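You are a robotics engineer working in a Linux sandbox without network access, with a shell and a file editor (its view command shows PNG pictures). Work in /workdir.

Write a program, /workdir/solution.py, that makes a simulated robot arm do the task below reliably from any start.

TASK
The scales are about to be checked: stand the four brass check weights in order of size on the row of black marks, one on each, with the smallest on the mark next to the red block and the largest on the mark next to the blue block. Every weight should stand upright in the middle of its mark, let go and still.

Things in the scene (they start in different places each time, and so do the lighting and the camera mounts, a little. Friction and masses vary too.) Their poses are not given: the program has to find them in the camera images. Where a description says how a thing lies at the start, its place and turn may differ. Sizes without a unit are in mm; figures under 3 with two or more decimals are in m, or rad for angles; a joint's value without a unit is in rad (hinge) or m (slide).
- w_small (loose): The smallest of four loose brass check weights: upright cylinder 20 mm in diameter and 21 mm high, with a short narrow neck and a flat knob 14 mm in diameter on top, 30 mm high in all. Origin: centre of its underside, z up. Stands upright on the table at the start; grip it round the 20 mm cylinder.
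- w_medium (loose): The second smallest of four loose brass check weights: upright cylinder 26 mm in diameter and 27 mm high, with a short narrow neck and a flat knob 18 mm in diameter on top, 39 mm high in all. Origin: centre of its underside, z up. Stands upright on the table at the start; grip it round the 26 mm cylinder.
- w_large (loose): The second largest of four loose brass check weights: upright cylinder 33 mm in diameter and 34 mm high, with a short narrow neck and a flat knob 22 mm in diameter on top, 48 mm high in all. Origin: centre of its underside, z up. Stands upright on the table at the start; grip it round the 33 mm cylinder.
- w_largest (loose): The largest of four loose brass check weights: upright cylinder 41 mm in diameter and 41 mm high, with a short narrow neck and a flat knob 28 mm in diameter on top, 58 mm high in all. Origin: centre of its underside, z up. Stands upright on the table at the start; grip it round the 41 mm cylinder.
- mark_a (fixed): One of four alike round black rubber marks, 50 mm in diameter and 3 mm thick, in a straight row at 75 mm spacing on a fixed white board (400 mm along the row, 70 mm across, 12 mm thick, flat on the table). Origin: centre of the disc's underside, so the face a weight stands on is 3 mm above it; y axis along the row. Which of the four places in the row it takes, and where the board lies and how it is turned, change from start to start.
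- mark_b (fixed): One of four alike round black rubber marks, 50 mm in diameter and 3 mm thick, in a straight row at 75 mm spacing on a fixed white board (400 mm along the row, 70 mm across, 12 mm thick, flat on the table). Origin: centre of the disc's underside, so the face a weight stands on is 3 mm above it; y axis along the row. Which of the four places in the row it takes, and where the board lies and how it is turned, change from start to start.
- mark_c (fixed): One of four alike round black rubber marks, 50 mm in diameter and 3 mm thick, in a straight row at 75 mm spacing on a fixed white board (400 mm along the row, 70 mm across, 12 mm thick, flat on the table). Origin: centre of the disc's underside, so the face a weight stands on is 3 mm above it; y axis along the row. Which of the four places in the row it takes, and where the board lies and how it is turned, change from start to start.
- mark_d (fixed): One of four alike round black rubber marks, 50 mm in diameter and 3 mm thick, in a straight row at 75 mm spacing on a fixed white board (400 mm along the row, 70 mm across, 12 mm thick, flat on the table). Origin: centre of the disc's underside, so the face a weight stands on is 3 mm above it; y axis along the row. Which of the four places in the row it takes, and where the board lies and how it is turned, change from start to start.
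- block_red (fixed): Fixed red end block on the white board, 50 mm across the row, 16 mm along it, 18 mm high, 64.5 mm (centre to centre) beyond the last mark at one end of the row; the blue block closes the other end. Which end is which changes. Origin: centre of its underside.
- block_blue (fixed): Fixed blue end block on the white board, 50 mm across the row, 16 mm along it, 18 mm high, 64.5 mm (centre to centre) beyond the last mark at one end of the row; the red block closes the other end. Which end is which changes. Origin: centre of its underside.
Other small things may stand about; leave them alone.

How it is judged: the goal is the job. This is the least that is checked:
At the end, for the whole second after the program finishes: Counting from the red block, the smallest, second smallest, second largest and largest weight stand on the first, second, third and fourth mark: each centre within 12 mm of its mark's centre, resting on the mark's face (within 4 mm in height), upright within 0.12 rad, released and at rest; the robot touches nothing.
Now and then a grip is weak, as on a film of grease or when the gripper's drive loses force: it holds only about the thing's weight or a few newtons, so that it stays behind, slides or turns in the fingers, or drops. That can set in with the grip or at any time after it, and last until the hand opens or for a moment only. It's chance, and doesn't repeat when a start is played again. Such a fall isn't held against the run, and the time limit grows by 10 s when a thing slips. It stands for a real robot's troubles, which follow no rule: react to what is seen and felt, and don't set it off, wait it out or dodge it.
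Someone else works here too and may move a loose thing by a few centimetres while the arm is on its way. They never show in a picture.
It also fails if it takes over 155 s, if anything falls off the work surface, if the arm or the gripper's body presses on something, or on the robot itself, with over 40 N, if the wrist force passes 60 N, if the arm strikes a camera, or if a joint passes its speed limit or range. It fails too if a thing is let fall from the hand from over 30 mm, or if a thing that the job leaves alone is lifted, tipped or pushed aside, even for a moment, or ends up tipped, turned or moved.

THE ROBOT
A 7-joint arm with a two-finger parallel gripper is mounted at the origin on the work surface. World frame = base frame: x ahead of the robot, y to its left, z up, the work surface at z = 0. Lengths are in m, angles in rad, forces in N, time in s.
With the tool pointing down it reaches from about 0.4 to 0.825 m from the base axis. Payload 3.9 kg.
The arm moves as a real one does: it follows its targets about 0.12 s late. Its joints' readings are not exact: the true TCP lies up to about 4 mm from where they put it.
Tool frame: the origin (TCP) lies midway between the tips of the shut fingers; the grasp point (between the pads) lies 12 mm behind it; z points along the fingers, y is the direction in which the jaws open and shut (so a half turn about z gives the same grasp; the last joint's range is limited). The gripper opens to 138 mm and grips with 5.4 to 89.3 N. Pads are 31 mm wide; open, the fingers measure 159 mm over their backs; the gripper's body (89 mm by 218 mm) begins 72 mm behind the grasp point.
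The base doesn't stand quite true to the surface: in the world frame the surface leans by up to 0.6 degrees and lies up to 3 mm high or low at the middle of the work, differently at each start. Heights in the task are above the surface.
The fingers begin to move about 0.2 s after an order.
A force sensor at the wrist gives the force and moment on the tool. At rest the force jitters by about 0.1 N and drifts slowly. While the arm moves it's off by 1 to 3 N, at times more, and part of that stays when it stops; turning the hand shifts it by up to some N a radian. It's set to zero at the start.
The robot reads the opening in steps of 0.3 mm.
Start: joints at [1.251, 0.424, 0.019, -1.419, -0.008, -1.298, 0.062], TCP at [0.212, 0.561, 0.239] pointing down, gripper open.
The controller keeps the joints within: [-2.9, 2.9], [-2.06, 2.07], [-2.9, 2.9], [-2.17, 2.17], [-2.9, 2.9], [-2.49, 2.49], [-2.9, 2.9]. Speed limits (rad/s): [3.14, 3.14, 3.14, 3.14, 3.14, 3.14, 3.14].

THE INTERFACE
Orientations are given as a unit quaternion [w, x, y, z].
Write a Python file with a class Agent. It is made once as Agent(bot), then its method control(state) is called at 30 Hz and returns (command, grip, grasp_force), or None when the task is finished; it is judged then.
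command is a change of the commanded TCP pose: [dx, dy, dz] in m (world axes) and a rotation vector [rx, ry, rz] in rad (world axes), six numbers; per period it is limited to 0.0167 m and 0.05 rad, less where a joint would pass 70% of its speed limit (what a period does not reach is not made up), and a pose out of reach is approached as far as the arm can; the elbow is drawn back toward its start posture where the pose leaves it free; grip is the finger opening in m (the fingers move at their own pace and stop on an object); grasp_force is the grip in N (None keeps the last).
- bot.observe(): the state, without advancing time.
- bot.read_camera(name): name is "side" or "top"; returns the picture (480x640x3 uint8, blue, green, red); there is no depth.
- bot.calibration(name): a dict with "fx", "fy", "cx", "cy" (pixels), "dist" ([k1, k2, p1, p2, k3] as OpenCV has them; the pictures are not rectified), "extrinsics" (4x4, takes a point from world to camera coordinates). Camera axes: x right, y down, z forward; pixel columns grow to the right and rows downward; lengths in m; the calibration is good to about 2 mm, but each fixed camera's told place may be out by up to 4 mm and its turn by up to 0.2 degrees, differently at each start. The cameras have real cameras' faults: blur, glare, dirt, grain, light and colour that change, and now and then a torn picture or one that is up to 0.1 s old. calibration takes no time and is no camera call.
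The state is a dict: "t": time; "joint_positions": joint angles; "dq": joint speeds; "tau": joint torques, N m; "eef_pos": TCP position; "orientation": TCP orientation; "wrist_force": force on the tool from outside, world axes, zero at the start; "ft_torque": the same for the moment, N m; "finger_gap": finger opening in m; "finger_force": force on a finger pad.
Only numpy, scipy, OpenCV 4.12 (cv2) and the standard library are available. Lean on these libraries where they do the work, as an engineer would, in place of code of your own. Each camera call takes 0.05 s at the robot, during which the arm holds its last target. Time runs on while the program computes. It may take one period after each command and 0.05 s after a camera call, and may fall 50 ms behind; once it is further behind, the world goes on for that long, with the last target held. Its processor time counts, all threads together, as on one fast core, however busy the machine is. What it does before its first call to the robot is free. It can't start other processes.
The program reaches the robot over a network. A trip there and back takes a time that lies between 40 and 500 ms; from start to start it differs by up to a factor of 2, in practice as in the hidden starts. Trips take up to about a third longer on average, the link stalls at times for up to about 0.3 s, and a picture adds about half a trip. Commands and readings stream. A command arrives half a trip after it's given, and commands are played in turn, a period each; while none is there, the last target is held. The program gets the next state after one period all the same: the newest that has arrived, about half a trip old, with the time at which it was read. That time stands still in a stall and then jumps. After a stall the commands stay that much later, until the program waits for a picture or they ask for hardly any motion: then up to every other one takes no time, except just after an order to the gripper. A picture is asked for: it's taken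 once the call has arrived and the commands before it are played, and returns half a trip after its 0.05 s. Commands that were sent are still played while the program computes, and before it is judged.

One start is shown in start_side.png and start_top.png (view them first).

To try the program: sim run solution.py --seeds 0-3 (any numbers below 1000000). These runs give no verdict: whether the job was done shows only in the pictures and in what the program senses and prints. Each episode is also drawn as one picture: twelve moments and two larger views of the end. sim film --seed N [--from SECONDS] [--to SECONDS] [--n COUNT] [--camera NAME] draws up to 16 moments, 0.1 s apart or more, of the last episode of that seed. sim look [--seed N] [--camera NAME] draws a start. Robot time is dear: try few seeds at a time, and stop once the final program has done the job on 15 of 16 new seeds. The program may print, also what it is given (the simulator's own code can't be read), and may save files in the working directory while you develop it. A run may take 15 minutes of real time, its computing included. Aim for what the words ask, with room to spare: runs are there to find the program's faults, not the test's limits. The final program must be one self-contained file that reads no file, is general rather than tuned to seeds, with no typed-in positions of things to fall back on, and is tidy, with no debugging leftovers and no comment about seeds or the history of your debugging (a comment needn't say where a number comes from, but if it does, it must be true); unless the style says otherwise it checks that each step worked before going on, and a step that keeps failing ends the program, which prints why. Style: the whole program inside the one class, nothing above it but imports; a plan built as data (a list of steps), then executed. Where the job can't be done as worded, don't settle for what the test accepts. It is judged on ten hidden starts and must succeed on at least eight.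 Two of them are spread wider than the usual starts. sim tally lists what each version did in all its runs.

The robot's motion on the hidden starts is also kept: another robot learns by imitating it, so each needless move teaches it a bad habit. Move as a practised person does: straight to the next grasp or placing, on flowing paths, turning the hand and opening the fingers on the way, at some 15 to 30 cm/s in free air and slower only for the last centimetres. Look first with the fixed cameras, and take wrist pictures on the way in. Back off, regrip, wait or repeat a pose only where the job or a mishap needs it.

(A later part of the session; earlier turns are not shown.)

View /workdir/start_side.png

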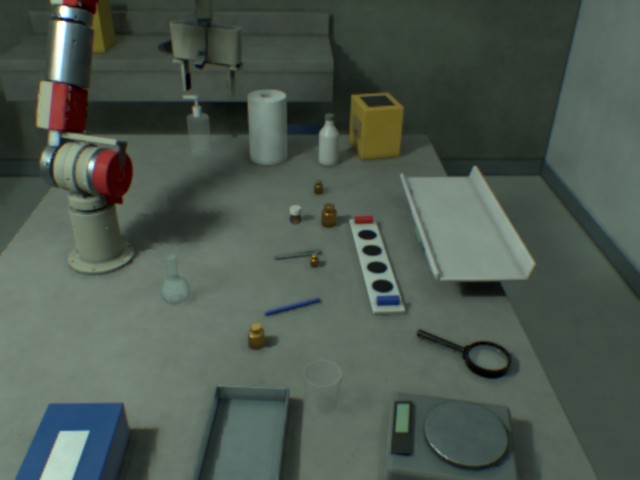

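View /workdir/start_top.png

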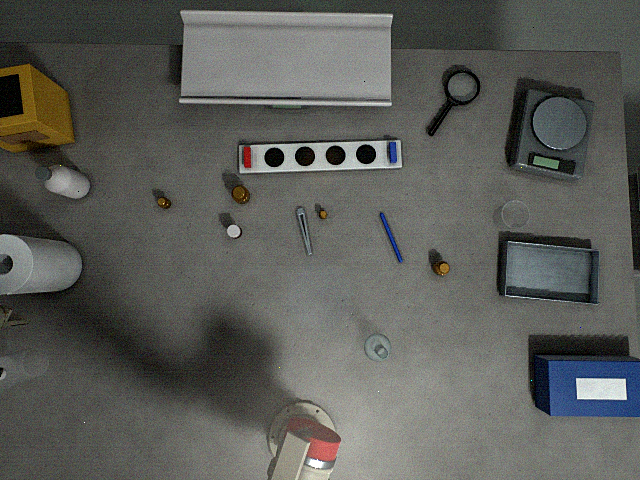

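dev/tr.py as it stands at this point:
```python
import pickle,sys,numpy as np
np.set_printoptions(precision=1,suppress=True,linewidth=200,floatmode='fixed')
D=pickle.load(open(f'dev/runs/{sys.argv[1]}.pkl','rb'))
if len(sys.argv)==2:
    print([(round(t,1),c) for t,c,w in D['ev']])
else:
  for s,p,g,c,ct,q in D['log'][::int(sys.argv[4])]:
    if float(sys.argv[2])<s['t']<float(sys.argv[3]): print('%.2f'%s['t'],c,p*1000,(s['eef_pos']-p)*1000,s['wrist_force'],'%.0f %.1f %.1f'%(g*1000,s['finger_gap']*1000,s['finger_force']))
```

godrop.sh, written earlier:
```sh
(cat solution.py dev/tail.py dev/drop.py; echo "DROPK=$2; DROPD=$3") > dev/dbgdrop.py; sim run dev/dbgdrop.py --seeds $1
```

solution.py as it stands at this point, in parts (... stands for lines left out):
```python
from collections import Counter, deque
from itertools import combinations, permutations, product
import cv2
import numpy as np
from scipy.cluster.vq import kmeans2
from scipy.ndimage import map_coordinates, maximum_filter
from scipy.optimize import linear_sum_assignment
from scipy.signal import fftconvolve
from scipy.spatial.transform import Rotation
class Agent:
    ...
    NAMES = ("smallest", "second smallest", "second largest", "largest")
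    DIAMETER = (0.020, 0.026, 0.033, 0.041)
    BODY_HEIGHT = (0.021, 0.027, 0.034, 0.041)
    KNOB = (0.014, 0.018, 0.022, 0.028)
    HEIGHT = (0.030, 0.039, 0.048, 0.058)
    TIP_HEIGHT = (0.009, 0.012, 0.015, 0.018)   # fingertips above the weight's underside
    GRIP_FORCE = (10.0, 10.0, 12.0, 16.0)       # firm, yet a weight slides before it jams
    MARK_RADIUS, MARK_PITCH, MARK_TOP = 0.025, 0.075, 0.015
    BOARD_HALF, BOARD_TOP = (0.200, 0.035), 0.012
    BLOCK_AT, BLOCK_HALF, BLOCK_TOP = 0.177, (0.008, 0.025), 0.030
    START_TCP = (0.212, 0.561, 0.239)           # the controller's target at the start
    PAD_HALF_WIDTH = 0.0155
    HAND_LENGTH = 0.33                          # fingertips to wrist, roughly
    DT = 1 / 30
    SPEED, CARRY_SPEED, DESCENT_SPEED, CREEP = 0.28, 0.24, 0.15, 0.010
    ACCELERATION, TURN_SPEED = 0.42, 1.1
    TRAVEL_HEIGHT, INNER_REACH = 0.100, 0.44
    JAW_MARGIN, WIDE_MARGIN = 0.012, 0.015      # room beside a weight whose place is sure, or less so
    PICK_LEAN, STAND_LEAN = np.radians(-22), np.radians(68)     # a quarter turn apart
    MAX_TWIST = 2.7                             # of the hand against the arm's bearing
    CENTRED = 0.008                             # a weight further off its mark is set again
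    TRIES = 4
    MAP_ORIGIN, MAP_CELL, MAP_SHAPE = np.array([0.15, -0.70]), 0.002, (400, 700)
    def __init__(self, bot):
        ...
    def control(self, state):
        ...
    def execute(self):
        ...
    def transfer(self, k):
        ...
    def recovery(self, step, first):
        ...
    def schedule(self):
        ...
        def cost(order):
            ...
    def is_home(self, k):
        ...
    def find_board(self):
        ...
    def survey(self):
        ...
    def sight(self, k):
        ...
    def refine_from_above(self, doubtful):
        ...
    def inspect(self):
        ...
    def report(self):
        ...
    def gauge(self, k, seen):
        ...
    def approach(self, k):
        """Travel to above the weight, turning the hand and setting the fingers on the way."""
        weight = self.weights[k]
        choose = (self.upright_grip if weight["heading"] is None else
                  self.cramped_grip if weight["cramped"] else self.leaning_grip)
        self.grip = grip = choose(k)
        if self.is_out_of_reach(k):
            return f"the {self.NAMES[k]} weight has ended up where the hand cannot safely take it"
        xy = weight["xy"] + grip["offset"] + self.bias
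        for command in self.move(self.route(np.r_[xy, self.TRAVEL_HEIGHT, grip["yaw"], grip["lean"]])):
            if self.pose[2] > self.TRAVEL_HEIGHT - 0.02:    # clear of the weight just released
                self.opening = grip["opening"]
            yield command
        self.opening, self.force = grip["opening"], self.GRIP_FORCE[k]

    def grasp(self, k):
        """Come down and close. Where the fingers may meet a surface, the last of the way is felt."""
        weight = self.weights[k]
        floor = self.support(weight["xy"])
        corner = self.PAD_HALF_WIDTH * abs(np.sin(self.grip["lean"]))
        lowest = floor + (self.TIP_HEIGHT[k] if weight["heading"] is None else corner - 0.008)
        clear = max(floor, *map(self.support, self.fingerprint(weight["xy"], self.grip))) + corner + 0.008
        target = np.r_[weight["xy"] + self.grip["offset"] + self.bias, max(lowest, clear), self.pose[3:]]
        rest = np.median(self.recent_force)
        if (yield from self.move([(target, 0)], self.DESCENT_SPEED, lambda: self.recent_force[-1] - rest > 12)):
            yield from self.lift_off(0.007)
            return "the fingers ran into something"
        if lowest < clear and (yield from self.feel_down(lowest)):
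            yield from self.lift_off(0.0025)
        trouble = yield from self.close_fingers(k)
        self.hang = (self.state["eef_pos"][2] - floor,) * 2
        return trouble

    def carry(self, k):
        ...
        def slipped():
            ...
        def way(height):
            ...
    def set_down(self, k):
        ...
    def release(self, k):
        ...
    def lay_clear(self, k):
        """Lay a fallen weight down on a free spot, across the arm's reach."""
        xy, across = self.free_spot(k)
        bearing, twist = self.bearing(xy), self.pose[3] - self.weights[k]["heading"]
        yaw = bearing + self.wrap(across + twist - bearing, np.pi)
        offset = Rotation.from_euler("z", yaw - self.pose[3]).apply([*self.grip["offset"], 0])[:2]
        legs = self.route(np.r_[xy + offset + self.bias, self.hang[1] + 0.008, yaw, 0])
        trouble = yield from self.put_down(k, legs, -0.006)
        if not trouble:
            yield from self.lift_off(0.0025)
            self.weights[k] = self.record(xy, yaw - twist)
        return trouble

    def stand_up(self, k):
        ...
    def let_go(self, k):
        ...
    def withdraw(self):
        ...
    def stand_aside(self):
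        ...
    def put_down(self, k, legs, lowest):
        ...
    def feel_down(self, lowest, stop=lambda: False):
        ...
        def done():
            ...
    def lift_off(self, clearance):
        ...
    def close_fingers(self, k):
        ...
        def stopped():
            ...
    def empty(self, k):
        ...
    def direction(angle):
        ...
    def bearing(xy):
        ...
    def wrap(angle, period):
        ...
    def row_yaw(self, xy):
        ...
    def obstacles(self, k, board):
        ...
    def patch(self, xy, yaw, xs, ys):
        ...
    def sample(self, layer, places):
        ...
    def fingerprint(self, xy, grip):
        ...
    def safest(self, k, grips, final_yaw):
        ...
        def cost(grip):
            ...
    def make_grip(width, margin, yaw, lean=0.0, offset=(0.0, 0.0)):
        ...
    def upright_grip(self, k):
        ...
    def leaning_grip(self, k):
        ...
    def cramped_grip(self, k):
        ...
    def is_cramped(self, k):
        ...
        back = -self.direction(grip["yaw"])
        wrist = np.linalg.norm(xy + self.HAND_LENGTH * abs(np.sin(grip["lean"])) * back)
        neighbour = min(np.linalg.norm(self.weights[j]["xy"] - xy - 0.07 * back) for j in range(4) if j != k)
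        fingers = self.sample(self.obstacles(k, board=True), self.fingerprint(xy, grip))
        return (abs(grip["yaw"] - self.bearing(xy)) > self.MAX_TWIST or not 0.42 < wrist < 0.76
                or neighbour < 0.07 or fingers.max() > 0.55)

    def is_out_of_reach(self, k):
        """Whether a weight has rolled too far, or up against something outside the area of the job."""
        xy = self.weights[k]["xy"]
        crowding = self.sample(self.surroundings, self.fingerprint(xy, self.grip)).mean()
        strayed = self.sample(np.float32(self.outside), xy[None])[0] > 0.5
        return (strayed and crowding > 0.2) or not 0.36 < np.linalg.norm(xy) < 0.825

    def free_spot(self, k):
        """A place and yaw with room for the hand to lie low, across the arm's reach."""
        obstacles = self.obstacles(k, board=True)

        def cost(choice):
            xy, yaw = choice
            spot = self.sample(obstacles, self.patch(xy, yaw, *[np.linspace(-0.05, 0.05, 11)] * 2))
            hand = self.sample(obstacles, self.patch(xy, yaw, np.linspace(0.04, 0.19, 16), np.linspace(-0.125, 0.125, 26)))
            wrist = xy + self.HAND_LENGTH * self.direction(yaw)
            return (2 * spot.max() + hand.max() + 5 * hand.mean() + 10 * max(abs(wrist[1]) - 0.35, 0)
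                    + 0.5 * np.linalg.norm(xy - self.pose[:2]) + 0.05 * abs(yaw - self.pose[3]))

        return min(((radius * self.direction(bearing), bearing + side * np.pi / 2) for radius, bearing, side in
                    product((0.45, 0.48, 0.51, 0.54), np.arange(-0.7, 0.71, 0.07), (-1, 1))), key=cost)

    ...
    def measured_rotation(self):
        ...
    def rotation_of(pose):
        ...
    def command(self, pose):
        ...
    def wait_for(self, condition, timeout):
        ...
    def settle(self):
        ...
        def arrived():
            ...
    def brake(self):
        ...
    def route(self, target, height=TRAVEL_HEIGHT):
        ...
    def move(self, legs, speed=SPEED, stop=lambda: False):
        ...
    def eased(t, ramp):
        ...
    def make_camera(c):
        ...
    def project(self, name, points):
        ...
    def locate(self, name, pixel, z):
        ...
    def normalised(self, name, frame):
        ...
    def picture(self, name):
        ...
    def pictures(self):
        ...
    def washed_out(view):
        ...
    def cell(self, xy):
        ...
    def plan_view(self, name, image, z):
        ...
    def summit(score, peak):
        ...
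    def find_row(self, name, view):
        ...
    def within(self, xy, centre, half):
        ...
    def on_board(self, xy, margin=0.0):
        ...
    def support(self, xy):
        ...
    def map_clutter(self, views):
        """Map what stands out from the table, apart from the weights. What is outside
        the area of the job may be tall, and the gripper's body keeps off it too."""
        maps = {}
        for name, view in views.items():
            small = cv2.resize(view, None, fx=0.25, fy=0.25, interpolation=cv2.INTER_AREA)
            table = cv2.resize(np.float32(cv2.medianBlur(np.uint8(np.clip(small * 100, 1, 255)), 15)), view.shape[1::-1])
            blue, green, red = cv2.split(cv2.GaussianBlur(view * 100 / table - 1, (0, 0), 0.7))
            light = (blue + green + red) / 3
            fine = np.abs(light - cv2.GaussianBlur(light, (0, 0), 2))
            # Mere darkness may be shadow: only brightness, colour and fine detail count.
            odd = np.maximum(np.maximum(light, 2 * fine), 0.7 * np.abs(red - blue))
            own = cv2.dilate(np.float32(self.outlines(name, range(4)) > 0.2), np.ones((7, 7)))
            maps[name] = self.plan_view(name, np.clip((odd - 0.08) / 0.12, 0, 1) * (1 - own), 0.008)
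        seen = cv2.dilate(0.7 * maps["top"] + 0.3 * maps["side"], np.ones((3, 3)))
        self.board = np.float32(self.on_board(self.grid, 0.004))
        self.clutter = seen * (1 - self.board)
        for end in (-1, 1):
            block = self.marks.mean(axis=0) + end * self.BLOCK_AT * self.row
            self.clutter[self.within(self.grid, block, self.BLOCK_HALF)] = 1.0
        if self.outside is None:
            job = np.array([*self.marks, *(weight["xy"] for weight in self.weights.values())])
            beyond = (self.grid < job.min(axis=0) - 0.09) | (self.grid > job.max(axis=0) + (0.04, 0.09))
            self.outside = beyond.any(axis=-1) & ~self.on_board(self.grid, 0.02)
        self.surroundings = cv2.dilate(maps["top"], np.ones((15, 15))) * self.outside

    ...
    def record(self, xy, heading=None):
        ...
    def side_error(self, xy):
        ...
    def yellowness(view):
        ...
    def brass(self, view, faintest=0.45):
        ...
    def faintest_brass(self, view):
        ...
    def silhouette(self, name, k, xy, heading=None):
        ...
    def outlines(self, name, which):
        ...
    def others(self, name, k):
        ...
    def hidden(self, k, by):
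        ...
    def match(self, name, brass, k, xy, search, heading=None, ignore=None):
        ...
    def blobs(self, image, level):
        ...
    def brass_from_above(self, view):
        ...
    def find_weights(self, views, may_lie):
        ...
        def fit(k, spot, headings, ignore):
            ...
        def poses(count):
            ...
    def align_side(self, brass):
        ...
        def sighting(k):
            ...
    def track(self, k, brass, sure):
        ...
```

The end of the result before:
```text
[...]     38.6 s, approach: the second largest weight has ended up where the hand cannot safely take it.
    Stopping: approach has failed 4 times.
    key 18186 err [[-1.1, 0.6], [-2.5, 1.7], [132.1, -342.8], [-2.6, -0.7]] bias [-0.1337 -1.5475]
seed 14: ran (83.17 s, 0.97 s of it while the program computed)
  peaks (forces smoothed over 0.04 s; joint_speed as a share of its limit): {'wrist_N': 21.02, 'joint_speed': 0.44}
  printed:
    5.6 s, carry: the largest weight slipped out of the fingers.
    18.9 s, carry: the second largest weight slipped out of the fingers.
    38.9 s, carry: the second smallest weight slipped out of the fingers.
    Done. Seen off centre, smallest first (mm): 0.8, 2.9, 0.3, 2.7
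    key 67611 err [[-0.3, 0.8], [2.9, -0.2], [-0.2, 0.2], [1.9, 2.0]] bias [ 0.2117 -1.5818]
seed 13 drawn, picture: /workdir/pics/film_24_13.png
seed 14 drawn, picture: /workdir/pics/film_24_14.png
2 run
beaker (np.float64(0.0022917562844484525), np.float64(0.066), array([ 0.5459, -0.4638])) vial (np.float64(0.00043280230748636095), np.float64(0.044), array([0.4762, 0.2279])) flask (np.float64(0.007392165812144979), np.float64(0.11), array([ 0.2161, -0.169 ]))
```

```bash
cd /workdir; python3 dev/tr.py 67611 | cut -c1-1800;  python3 dev/tr.py 67611 37.8 39 3; python3 dev/tr.py 18186 | cut -c1-600; cat > dev/diff.py <<'E'
import sys,pickle,cv2,numpy as np
T=[]
for key in sys.argv[1:]:
    D=pickle.load(open(f'dev/runs/{key}.pkl','rb')); I=[im for n,t,c,im in D['ims'] if n=='top']
    T.append(np.hstack([im[90:330,90:570] for im in (I[0],I[-1])]))
while len(T)%2: T.append(T[0]*0)
cv2.imwrite('dev/m.png',np.vstack([np.hstack(T[i:i+2]) for i in range(0,len(T),2)]))
E
python3 dev/diff.py 18186 67611 99441 86327 80271 64667 78997 85784
```

View /workdir/dev/m.png

```text
[(0.0, ('find_board',)), (0.0, ('approach', 3)), (2.7, ('sight', 3)), (2.7, ('grasp', 3)), (4.6, ('carry', 3)), (5.6, ('let_go', 3)), (6.3, ('approach', 3)), (6.7, ('sight', 3)), (6.7, ('grasp', 3)), (8.7, ('carry', 3)), (12.6, ('set_down', 3)), (13.2, ('release', 3)), (13.7, ('approach', 2)), (15.5, ('sight', 2)), (15.5, ('grasp', 2)), (17.9, ('carry', 2)), (18.9, ('let_go', 2)), (19.5, ('approach', 2)), (19.9, ('sight', 2)), (19.9, ('grasp', 2)), (21.9, ('carry', 2)), (24.5, ('set_down', 2)), (25.4, ('release', 2)), (25.8, ('approach', 0)), (27.7, ('sight', 0)), (27.7, ('grasp', 0)), (29.7, ('carry', 0)), (32.0, ('set_down', 0)), (32.8, ('release', 0)), (33.3, ('approach', 1)), (34.8, ('sight', 1)), (34.8, ('grasp', 1)), (36.8, ('carry', 1)), (38.9, ('let_go', 1)), (39.5, ('stand_aside',)), (42.6, ('survey',)), (42.7, ('approach', 1)), (46.5, ('sight', 1)), (46.5, ('grasp', 1)), (50.3, ('lay_clear',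 1)), (55.6, ('release', 1)), (56.1, ('approach', 1)), (59.9, ('sight', 1)), (59.9, ('grasp', 1)), (63.7, ('stand_up', 1)), (69.4, ('release', 1)), (69.9, ('approach', 1)), (73.0, ('sight', 1)), (73.0, ('grasp', 1)), (75.0, ('carry', 1)), (77.6, ('set_down', 1)), (78.3, ('release', 1)), (78.8, ('withdraw',)), (80.6, ('inspect',))]
37.88 ('carry', 1) [581.1  63.8 100.0] [-48.3  61.9  -7.5] [-0.1  3.5 -0.5] 0 25.6 10.0
37.98 ('carry', 1) [595.9  44.9 100.0] [-54.1  69.8  -2.4] [ 1.1 -0.2 -1.5] 0 25.6 10.0
38.08 ('carry', 1) [610.3  26.3 100.0] [-57.4  73.9   1.3] [ 1.0  0.7 -2.8] 0 25.6 10.0
38.18 ('carry', 1) [622.8  10.3 100.0] [-56.2  72.1   1.7] [ 1.2  0.1 -0.2] 0 25.6 10.0
38.28 ('carry', 1) [631.8  -1.2  99.9] [-49.9  64.6   2.3] [-1.5 -0.8  0.2] 0 31.5 0.0
38.38 ('carry', 1) [636.9  -7.7  97.1] [-39.4  52.3   5.2] [-0.9 -0.3 -1.5] 0 33.8 0.0
38.48 ('carry', 1) [638.7 -10.0  88.5] [-25.9  35.8  13.8] [ 1.6  1.0 -1.4] 0 34.1 0.0
38.58 ('carry', 1) [638.8 -10.2  74.2] [-14.5  16.6  28.1] [ 0.9  2.6 -0.8] 0 24.9 0.0
38.67 ('carry', 1) [638.8 -10.2  74.2] [-7.4  1.4 27.9] [ 0.1 -1.7  1.2] 0 5.6 0.0
38.78 ('carry', 1) [638.8 -10.2  74.2] [-2.7 -3.6 23.4] [-0.1 -0.8  0.7] 0 0.7 0.0
38.88 ('carry', 1) [638.8 -10.2  74.2] [-0.1  1.4 13.0] [ 0.8  4.1 -0.2] 0 0.3 0.0
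38.98 ('let_go', 1) [638.8 -10.2  74.2] [4.5 5.6 4.0] [ 1.1  0.1 -1.7] 50 0.3 0.0
[(0.0, ('find_board',)), (0.0, ('approach', 1)), (2.4, ('sight', 1)), (2.4, ('grasp', 1)), (4.1, ('carry', 1)), (7.0, ('set_down', 1)), (7.8, ('release', 1)), (8.1, ('approach', 3)), (11.0, ('sight', 3)), (11.0, ('grasp', 3)), (13.0, ('carry', 3)), (15.9, ('set_down', 3)), (16.8, ('release', 3)), (17.1, ('approach', 2)), (19.6, ('sight', 2)), (19.6, ('grasp', 2)), (21.2, ('carry', 2)), (23.6, ('let_go', 2)), (24.4, ('stand_aside',)), (26.9, ('survey',)), (27.1, ('approach', 0)), (30.1, ('sight', 0)), (30.1, ('grasp', 0)), (31.9, ('carry', 0)), (34.9, ('set_down', 0)), (35.5, ('release', 0)), (
```

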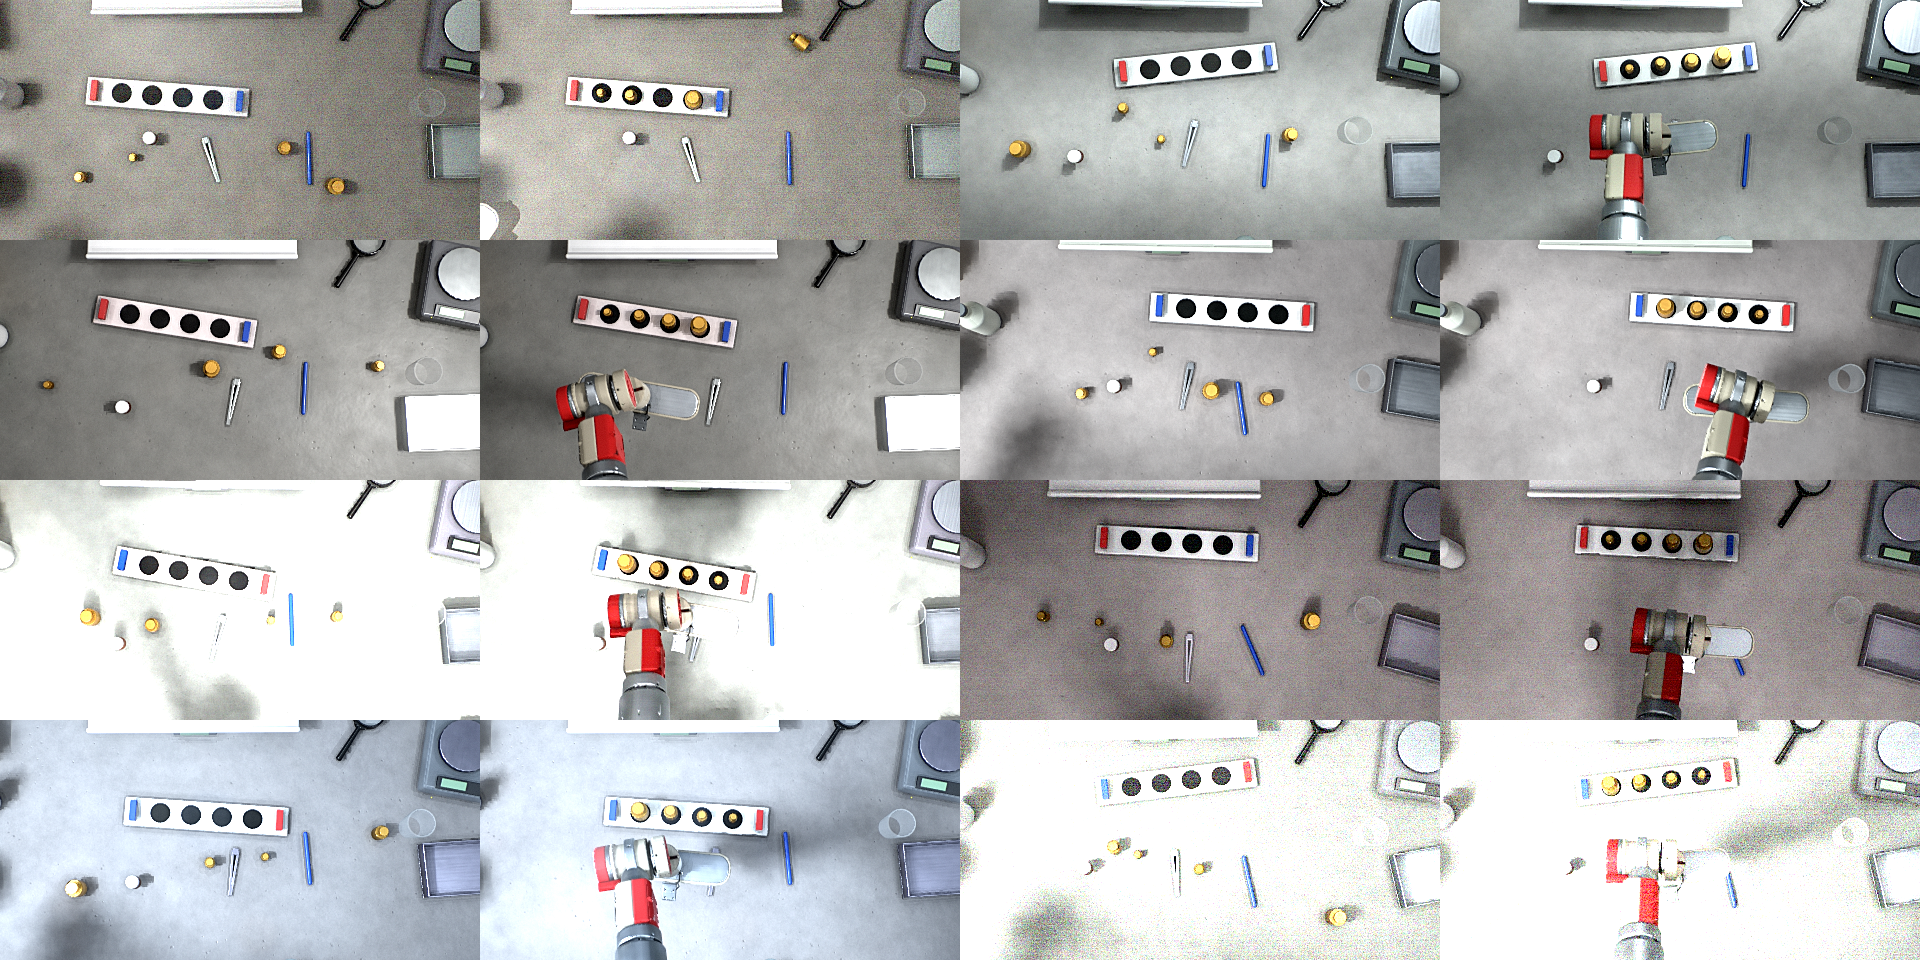

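```bash
cd /workdir; python3 - <<'E'
s=open('solution.py').read()
def rep(a,b):
    global s
    assert s.count(a)==1,(s.count(a),a); s=s.replace(a,b)
def between(a,b,new):
    global s
    i=s.index(a); j=s.index(b,i); s=s[:i]+new+s[j:]
between("    def is_out_of_reach","    def free_spot","")
rep('''        self.grip = grip = choose(k)
        if self.is_out_of_reach(k):
            return f"the {self.NAMES[k]} weight has ended up where the hand cannot safely take it"
''','''        if not 0.36 < np.linalg.norm(weight["xy"]) < 0.825:
            return f"the {self.NAMES[k]} weight is out of reach"
        self.grip = grip = choose(k)
''')
rep('''        target = np.r_[weight["xy"] + self.grip["offset"]''','''        if weight["heading"] is not None and self.sample(self.outside, weight["xy"][None])[0]:
            clear = self.pose[2]                # it has rolled in among things of unknown height
        target = np.r_[weight["xy"] + self.grip["offset"]''')
rep('''            yield from self.lift_off(0.0025)
        trouble = yield from self.close''','''            yield from self.lift_off(0.0025)
            if self.pose[2] > floor + 0.03:
                return "something is in the fingers' way"
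        trouble = yield from self.close''')
rep("self.outside = beyond.any(axis=-1) & ~self.on_board(self.grid, 0.02)","self.outside = np.float32(beyond.any(axis=-1) & ~self.on_board(self.grid, 0.02))")
open('solution.py','w').write(s)
E
sed -n 300,640p solution.py; awk 'length>120{print FILENAME": "FNR}' solution.py; bash dev/godrop.sh 13 "[2,1]" 0.05
```

```text
        return trouble

    def release(self, k):
        """Open, taking the pressure off before the fingers start to move."""
        gap = self.state["finger_gap"]
        self.opening = self.grip["width"] + 2 * self.JAW_MARGIN
        rise = max(self.state["eef_pos"][2] - self.pose[2], 0.0)
        for _ in range(4):
            yield self.command(self.pose + [0, 0, rise / 4, 0, 0])
        if not (yield from self.wait_for(lambda: self.state["finger_gap"] > gap + 0.002, 2.0)):
            return f"the fingers do not let go of the {self.NAMES[k]} weight"

    def lay_clear(self, k):
        """Lay a fallen weight down on a free spot, across the arm's reach."""
        xy, across = self.free_spot(k)
        bearing, twist = self.bearing(xy), self.pose[3] - self.weights[k]["heading"]
        yaw = bearing + self.wrap(across + twist - bearing, np.pi)
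        offset = Rotation.from_euler("z", yaw - self.pose[3]).apply([*self.grip["offset"], 0])[:2]
        legs = self.route(np.r_[xy + offset + self.bias, self.hang[1] + 0.008, yaw, 0])
        trouble = yield from self.put_down(k, legs, -0.006)
        if not trouble:
            yield from self.lift_off(0.0025)
            self.weights[k] = self.record(xy, yaw - twist)
        return trouble

    def stand_up(self, k):
        """Take a fallen weight to a free spot, turn it upright and set it on the table."""
        xy, yaw = self.free_spot(k)
        tip = xy + self.bias - (self.DIAMETER[k] / 2 - 0.008) * self.direction(yaw)
        touch = max(self.BODY_HEIGHT[k] / 2, self.PAD_HALF_WIDTH)
        legs = self.route(np.r_[tip, self.TRAVEL_HEIGHT + 0.01, yaw, 0])
        legs += [(np.r_[tip, self.TRAVEL_HEIGHT, yaw, self.STAND_LEAN], 0.45),
                 (np.r_[tip, touch + 0.012, yaw, self.STAND_LEAN], 0.3)]
        trouble = yield from self.put_down(k, legs, touch - 0.012)
        if not trouble:
            self.weights[k] = {**self.record(xy), "margin": self.WIDE_MARGIN}
        return trouble

    def let_go(self, k):
        """After a miss or a slip: stop, and open before the hand rises."""
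        yield from self.brake()
        self.opening = self.grip["opening"]
        self.weights[k].update(upset=True, margin=self.WIDE_MARGIN)
        if not (yield from self.wait_for(lambda: self.state["finger_gap"] > self.opening - 0.012, 2.0)):
            return "the fingers do not open"

    def withdraw(self):
        """Draw back towards the base, out of the top camera's view of the board."""
        xy = self.pose[:2] * self.INNER_REACH / np.linalg.norm(self.pose[:2])
        yield from self.move(self.route(np.r_[xy, 0.14, self.pose[3], 0]))

    def stand_aside(self):
        """Swing to the nearer side, out of both cameras' view of the work."""
        bearing = np.copysign(1.0, self.pose[1] + 0.1)
        yield from self.move(self.route(np.r_[0.47 * self.direction(bearing), 0.20, bearing, 0], 0.14))

    # ---------------------------------------------------------------- touch

    def put_down(self, k, legs, lowest):
        if not (yield from self.move(legs, self.CARRY_SPEED, lambda: self.empty(k))):
            yield from self.feel_down(lowest, lambda: self.empty(k))
        if self.empty(k):
            return f"the {self.NAMES[k]} weight slipped out of the fingers"

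    def feel_down(self, lowest, stop=lambda: False):
        """Creep down, no lower than a limit; True if the wrist felt support."""
        rest = np.median(self.recent_force)

        def done():
            return stop() or self.recent_force[-1] - rest > 4.0

        last = None
        while self.pose[2] > lowest and not done():
            fresh, last = self.state["t"] != last, self.state["t"]      # never feel on with stale readings
            yield self.command(self.pose - [0, 0, fresh * self.CREEP * self.DT, 0, 0])
        return (yield from self.wait_for(done, 0.5))

    def lift_off(self, clearance):
        """Free the fingertips from a surface. The joints stick, so the hand must first rise further."""
        touching = np.r_[self.pose[:2], self.state["eef_pos"][2], self.pose[3:]]
        yield from self.move([(touching + [0, 0, 0.007, 0, 0], 0)])
        yield from self.wait_for(lambda: self.state["eef_pos"][2] > touching[2] + 0.001, 0.6)
        yield from self.move([(touching + [0, 0, clearance, 0, 0], 0)])

    def close_fingers(self, k):
        wide, gaps = self.opening, deque(maxlen=8)

        def stopped():
            gaps.append(self.state["finger_gap"])
            pressing = self.state["finger_force"] / self.force
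            steady = np.ptp(list(gaps)[-2:] if pressing > 0.8 else gaps) < 0.0005
            return self.empty(k) or (gaps[-1] < wide - 0.004 and steady and pressing > 0.02)

        self.opening = 0.0
        yield from self.wait_for(stopped, 2.0)
        if abs(self.state["finger_gap"] - self.grip["width"]) > 0.003:
            return f"the fingers closed to {1000 * self.state['finger_gap']:.0f} mm on the {self.NAMES[k]} weight"
        if self.state["finger_force"] < 0.5 * self.force:
            return f"the grip is only {self.state['finger_force']:.1f} N"

    def empty(self, k):
        return self.state["finger_gap"] < self.KNOB[k] - 0.004

    # ---------------------------------------------------- choosing hand poses

    @staticmethod
    def direction(angle):
        return np.array([np.cos(angle), np.sin(angle)])

    @staticmethod
    def bearing(xy):
        return np.arctan2(xy[1], xy[0])

    @staticmethod
    def wrap(angle, period):
        return (angle + period / 2) % period - period / 2

    def row_yaw(self, xy):
        """The yaw that puts the jaws along the row, with the last joint near mid-range."""
        return self.bearing(xy) + self.wrap(self.bearing(self.row) + np.pi / 2 - self.bearing(xy), np.pi)

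    def obstacles(self, k, board):
        """A blurred map of what is in weight k's way: clutter, the other weights and, if asked, the board."""
        layer = self.clutter + self.board * board
        for j in set(self.weights) - {k}:
            radius = (self.DIAMETER[j] if self.weights[j]["heading"] is None else 1.4 * self.HEIGHT[j]) / 2
            cv2.circle(layer, tuple(int(c) for c in self.cell(self.weights[j]["xy"])[::-1]),
                       int((radius + 0.002) / self.MAP_CELL), 1.5, -1)
        return sum(0.6 * cv2.GaussianBlur(layer, (0, 0), spread / self.MAP_CELL) for spread in (0.004, 0.010))

    def patch(self, xy, yaw, xs, ys):
        """A grid of places, given in the hand's own x and y."""
        x, y = (a.reshape(-1, 1) for a in np.meshgrid(xs, ys))
        return xy + x * self.direction(yaw) + y * self.direction(yaw + np.pi / 2)

    def sample(self, layer, places):
        return map_coordinates(layer, self.cell(places).T, order=1)

    def fingerprint(self, xy, grip):
        """The ground that the fingers cover as they close, with a little to spare."""
        reach = np.linspace(grip["width"] / 2 + 0.004, grip["opening"] / 2 + 0.014, 6)
        return self.patch(xy + grip["offset"], grip["yaw"], np.linspace(-0.018, 0.018, 7), np.r_[-reach, reach])

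    def safest(self, k, grips, final_yaw):
        """The grip that keeps fingers and body clear of other things, with the least turning."""
        xy = self.weights[k]["xy"]
        obstacles = self.obstacles(k, board=not self.on_board(xy))

        def cost(grip):
            yaw = grip["yaw"]
            fingers = self.sample(obstacles, self.fingerprint(xy, grip))
            body = self.patch(xy, yaw, np.linspace(-0.06, 0.04, 9), np.linspace(-0.125, 0.125, 21))
            return (fingers.mean() + 0.4 * fingers.max() + 1.2 * self.sample(self.surroundings, body).mean()
                    + 0.04 * abs(yaw - final_yaw) + 0.025 * abs(yaw - self.pose[3]) + 3 * np.linalg.norm(grip["offset"]))

        return min(grips, key=cost)

    @staticmethod
    def make_grip(width, margin, yaw, lean=0.0, offset=(0.0, 0.0)):
        return {"width": width, "opening": width + 2 * margin, "yaw": yaw, "lean": lean, "offset": np.array(offset)}

    def upright_grip(self, k):
        weight, final = self.weights[k], self.row_yaw(self.marks[k])
        if self.on_board(weight["xy"]):
            yaws = final + np.radians(np.arange(-40, 41, 5))
        else:
            yaws = self.bearing(weight["xy"]) + np.radians(np.arange(-100, 101, 5))
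        return self.safest(k, [self.make_grip(self.DIAMETER[k], weight["margin"], yaw) for yaw in yaws], final)

    def leaning_grip(self, k):
        """Jaws across a fallen weight, the hand leaning over its knob."""
        xy, heading = self.weights[k]["xy"], self.weights[k]["heading"]
        yaw = self.bearing(xy) + self.wrap(heading + np.pi - self.bearing(xy), 2 * np.pi)
        return self.make_grip(self.DIAMETER[k], self.JAW_MARGIN, yaw, self.PICK_LEAN)

    def cramped_grip(self, k):
        """Any grip from straight above on a fallen weight: across it or end to end, off centre if need be."""
        xy, heading = self.weights[k]["xy"], self.weights[k]["heading"]
        middle = (self.HEIGHT[k] - self.BODY_HEIGHT[k]) / 2 * self.direction(heading)
        grips = []
        for turn, width, centre in ((0, self.DIAMETER[k], 0), (np.pi / 2, self.HEIGHT[k], middle)):
            yaw = self.bearing(xy) + self.wrap(heading + turn - self.bearing(xy), np.pi)
            grips += [self.make_grip(width, 0.009, yaw, 0.0, centre + shift * self.direction(yaw))
                      for shift in np.linspace(-0.014, 0.014, 9)]
        return self.safest(k, grips, self.bearing(xy))

    def is_cramped(self, k):
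        """Whether the leaning grip on a fallen weight is blocked or out of the wrist's reach."""
        xy, grip = self.weights[k]["xy"], self.leaning_grip(k)
        back = -self.direction(grip["yaw"])
        wrist = np.linalg.norm(xy + self.HAND_LENGTH * abs(np.sin(grip["lean"])) * back)
        neighbour = min(np.linalg.norm(self.weights[j]["xy"] - xy - 0.07 * back) for j in range(4) if j != k)
        fingers = self.sample(self.obstacles(k, board=True), self.fingerprint(xy, grip))
        return (abs(grip["yaw"] - self.bearing(xy)) > self.MAX_TWIST or not 0.42 < wrist < 0.76
                or neighbour < 0.07 or fingers.max() > 0.55)

    def free_spot(self, k):
        """A place and yaw with room for the hand to lie low, across the arm's reach."""
        obstacles = self.obstacles(k, board=True)

        def cost(choice):
            xy, yaw = choice
            spot = self.sample(obstacles, self.patch(xy, yaw, *[np.linspace(-0.05, 0.05, 11)] * 2))
            hand = self.sample(obstacles, self.patch(xy, yaw, np.linspace(0.04, 0.19, 16), np.linspace(-0.125, 0.125, 26)))
            wrist = xy + self.HAND_LENGTH * self.direction(yaw)
            return (2 * spot.max() + hand.max() + 5 * hand.mean() + 10 * max(abs(wrist[1]) - 0.35, 0)
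                    + 0.5 * np.linalg.norm(xy - self.pose[:2]) + 0.05 * abs(yaw - self.pose[3]))

        return min(((radius * self.direction(bearing), bearing + side * np.pi / 2) for radius, bearing, side in
                    product((0.45, 0.48, 0.51, 0.54), np.arange(-0.7, 0.71, 0.07), (-1, 1))), key=cost)

    # ---------------------------------------------------------------- motion

    def measured_rotation(self):
        return Rotation.from_quat(np.roll(self.state["orientation"], -1))

    @staticmethod
    def rotation_of(pose):
        return Rotation.from_euler("xyz", [np.pi, pose[4], pose[3]])

    def command(self, pose):
        turn = (self.rotation_of(pose) * self.rotation.inv()).as_rotvec()
        turn /= max(np.linalg.norm(turn) / 0.049, 1.0)
        step = pose - self.pose
        self.pose, self.velocity = pose, step / self.DT
        self.rotation = Rotation.from_rotvec(turn) * self.rotation
        return np.r_[step[:3], turn]

    def wait_for(self, condition, timeout):
        for _ in range(round(timeout / self.DT)):
            if condition():
                return True
            yield self.command(self.pose)
        return False

    def settle(self):
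        """Let the arm come to rest, and adopt its real pose if it fell short of the target."""
        def arrived():
            return np.linalg.norm(self.state["eef_pos"] - self.pose[:3]) < 0.006

        if not (yield from self.wait_for(arrived, 1.2)):
            self.pose, self.rotation = np.r_[self.state["eef_pos"], self.pose[3:]], self.measured_rotation()

    def brake(self):
        if self.velocity.any():
            for velocity in np.linspace(self.velocity * [1, 1, self.velocity[2] > 0, 1, 1], 0, 10)[1:]:
                yield self.command(self.pose + velocity * self.DT)

    def route(self, target, height=TRAVEL_HEIGHT):
        """Legs that rise clear of everything, cross over, round the base if need be, and come down."""
        legs = []
        if self.pose[2] < height - 0.005:
            legs.append((np.r_[self.pose[:2], height, self.pose[3:]], 0.0))
        start = legs[-1][0] if legs else self.pose
        over = np.r_[target[:2], max(target[2], height), target[3:]]
        middle, overlap = (start + over) / 2, 0.40
        radius = np.linalg.norm(middle[:2])
        if radius < self.INNER_REACH and np.linalg.norm(over[:2] - start[:2]) > 0.35:
            middle[:2] *= (self.INNER_REACH + 0.04) / radius
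            legs.append((middle, overlap))
            overlap = self.CARRY_SPEED / self.ACCELERATION
        legs.append((over, overlap))
        if target[2] < height:
            legs.append((target, 0.33))
        return legs

    def move(self, legs, speed=SPEED, stop=lambda: False):
        """Run through legs (pose, overlap), each starting `overlap` seconds before the
        last one ends, which rounds the corners. True if `stop` cut the motion short."""
        start = pose = self.pose
        end, parts = 0.0, []
        for target, overlap in legs:
            change = target - pose
            length, angle = np.linalg.norm(change[:3]), np.hypot(change[3], 1.6 * change[4])
            if length < 0.001 and angle < 0.005:
                continue
            ramp = max(min(speed / self.ACCELERATION, np.sqrt(length / self.ACCELERATION)),
                       min(0.4, np.sqrt(angle / 3)))
            cruise = max(length / speed, angle / self.TURN_SPEED, ramp)
            begin = max(end - overlap, 0.0)
            parts.append((change, begin, cruise, ramp))
            pose, end = target, max(end, begin + cruise + ramp)
        for t in np.arange(self.DT, end + self.DT, self.DT):
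            if stop():
                return True
            yield self.command(start + sum(
                change * (self.eased(t - begin, ramp) - self.eased(t - begin - cruise, ramp)) / cruise
                for change, begin, cruise, ramp in parts))
        return False

    @staticmethod
    def eased(t, ramp):
        """Distance after time t when the speed rises smoothly from 0 to 1 within `ramp`."""
        u = np.clip(t, 0, ramp)
        return (u - ramp / np.pi * np.sin(np.pi * u / ramp)) / 2 + max(t - ramp, 0)

    # --------------------------------------------------------------- cameras

    @staticmethod
    def make_camera(c):
        pose = np.asarray(c["extrinsics"], float)
        return {"matrix": np.array([[c["fx"], 0, c["cx"]], [0, c["fy"], c["cy"]], [0, 0, 1.0]]),
                "dist": np.asarray(c["dist"], float), "turn": pose[:3, :3],
                "place": -pose[:3, :3].T @ pose[:3, 3], "shift": np.zeros(3)}

    def project(self, name, points):
        c = self.cameras[name]
        local = (np.reshape(points, (-1, 3)) + c["shift"] - c["place"]) @ c["turn"].T
        return cv2.projectPoints(local, np.zeros(3), np.zeros(3), c["matrix"], c["dist"])[0][:, 0]

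    def locate(self, name, pixel, z):
        """Where the ray through a pixel is at height z."""
        c = self.cameras[name]
        ray = c["turn"].T @ np.r_[cv2.undistortPoints(np.float64([[pixel]]), c["matrix"], c["dist"]).ravel(), 1]
        return (c["place"] + ray * (z - c["place"][2]) / ray[2] - c["shift"])[:2]

    def normalised(self, name, frame):
        """A picture in units of the table's own colour, which cancels the light."""
        image = cv2.GaussianBlur(frame.astype(np.float32), (0, 0), 0.7) + 4
        table = self.project(name, np.mgrid[0.3:0.7:15j, -0.45:0.45:25j, 0:0:1j].reshape(3, -1).T)
        u, v = np.clip(table, 0, (image.shape[1] - 1, image.shape[0] - 1)).astype(int).T
        blue, green, red = cv2.split(image)
        clipped = np.minimum(np.minimum(blue, green), red) > 250
        image /= np.median(image[v, u], axis=0)
        image[clipped] = image[clipped].mean(axis=1, keepdims=True)     # clipped white has no colour
        return image

    def picture(self, name):
        return self.normalised(name, self.bot.read_camera(name))

    def pictures(self):
        """Both views. Glare wanders, so while it hides weights the darkest of several top pictures is kept."""
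        side, frame = self.picture("side"), self.bot.read_camera("top")
        top = self.normalised("top", frame)
        for _ in range(4):
            if self.faintest_brass(top) > 0.2:
                break
            frame = np.minimum(frame, self.bot.read_camera("top"))
            top = self.normalised("top", frame)
        return {"side": side, "top": top}

solution.py: 453
solution.py: 503
solution.py: 706
seed 13: ran (82.83 s, 0.55 s of it while the program computed)
  peaks (forces smoothed over 0.04 s; joint_speed as a share of its limit): {'wrist_N': 20.4, 'joint_speed': 0.48}; upsets: ['w_small was moved 32 mm at 1.7 s']
  printed:
    23.3 s, carry: the second largest weight slipped out of the fingers.
    Done. Seen off centre, smallest first (mm): 1.1, 3.7, 0.9, 2.4
    key 18186 err [[-0.5, 0.9], [-2.2, 3.0], [0.2, 0.9], [-2.3, -0.4]] bias [-0.1798 -2.0811]
seed 13 drawn, picture: /workdir/pics/film_25_13.png
1 run
```

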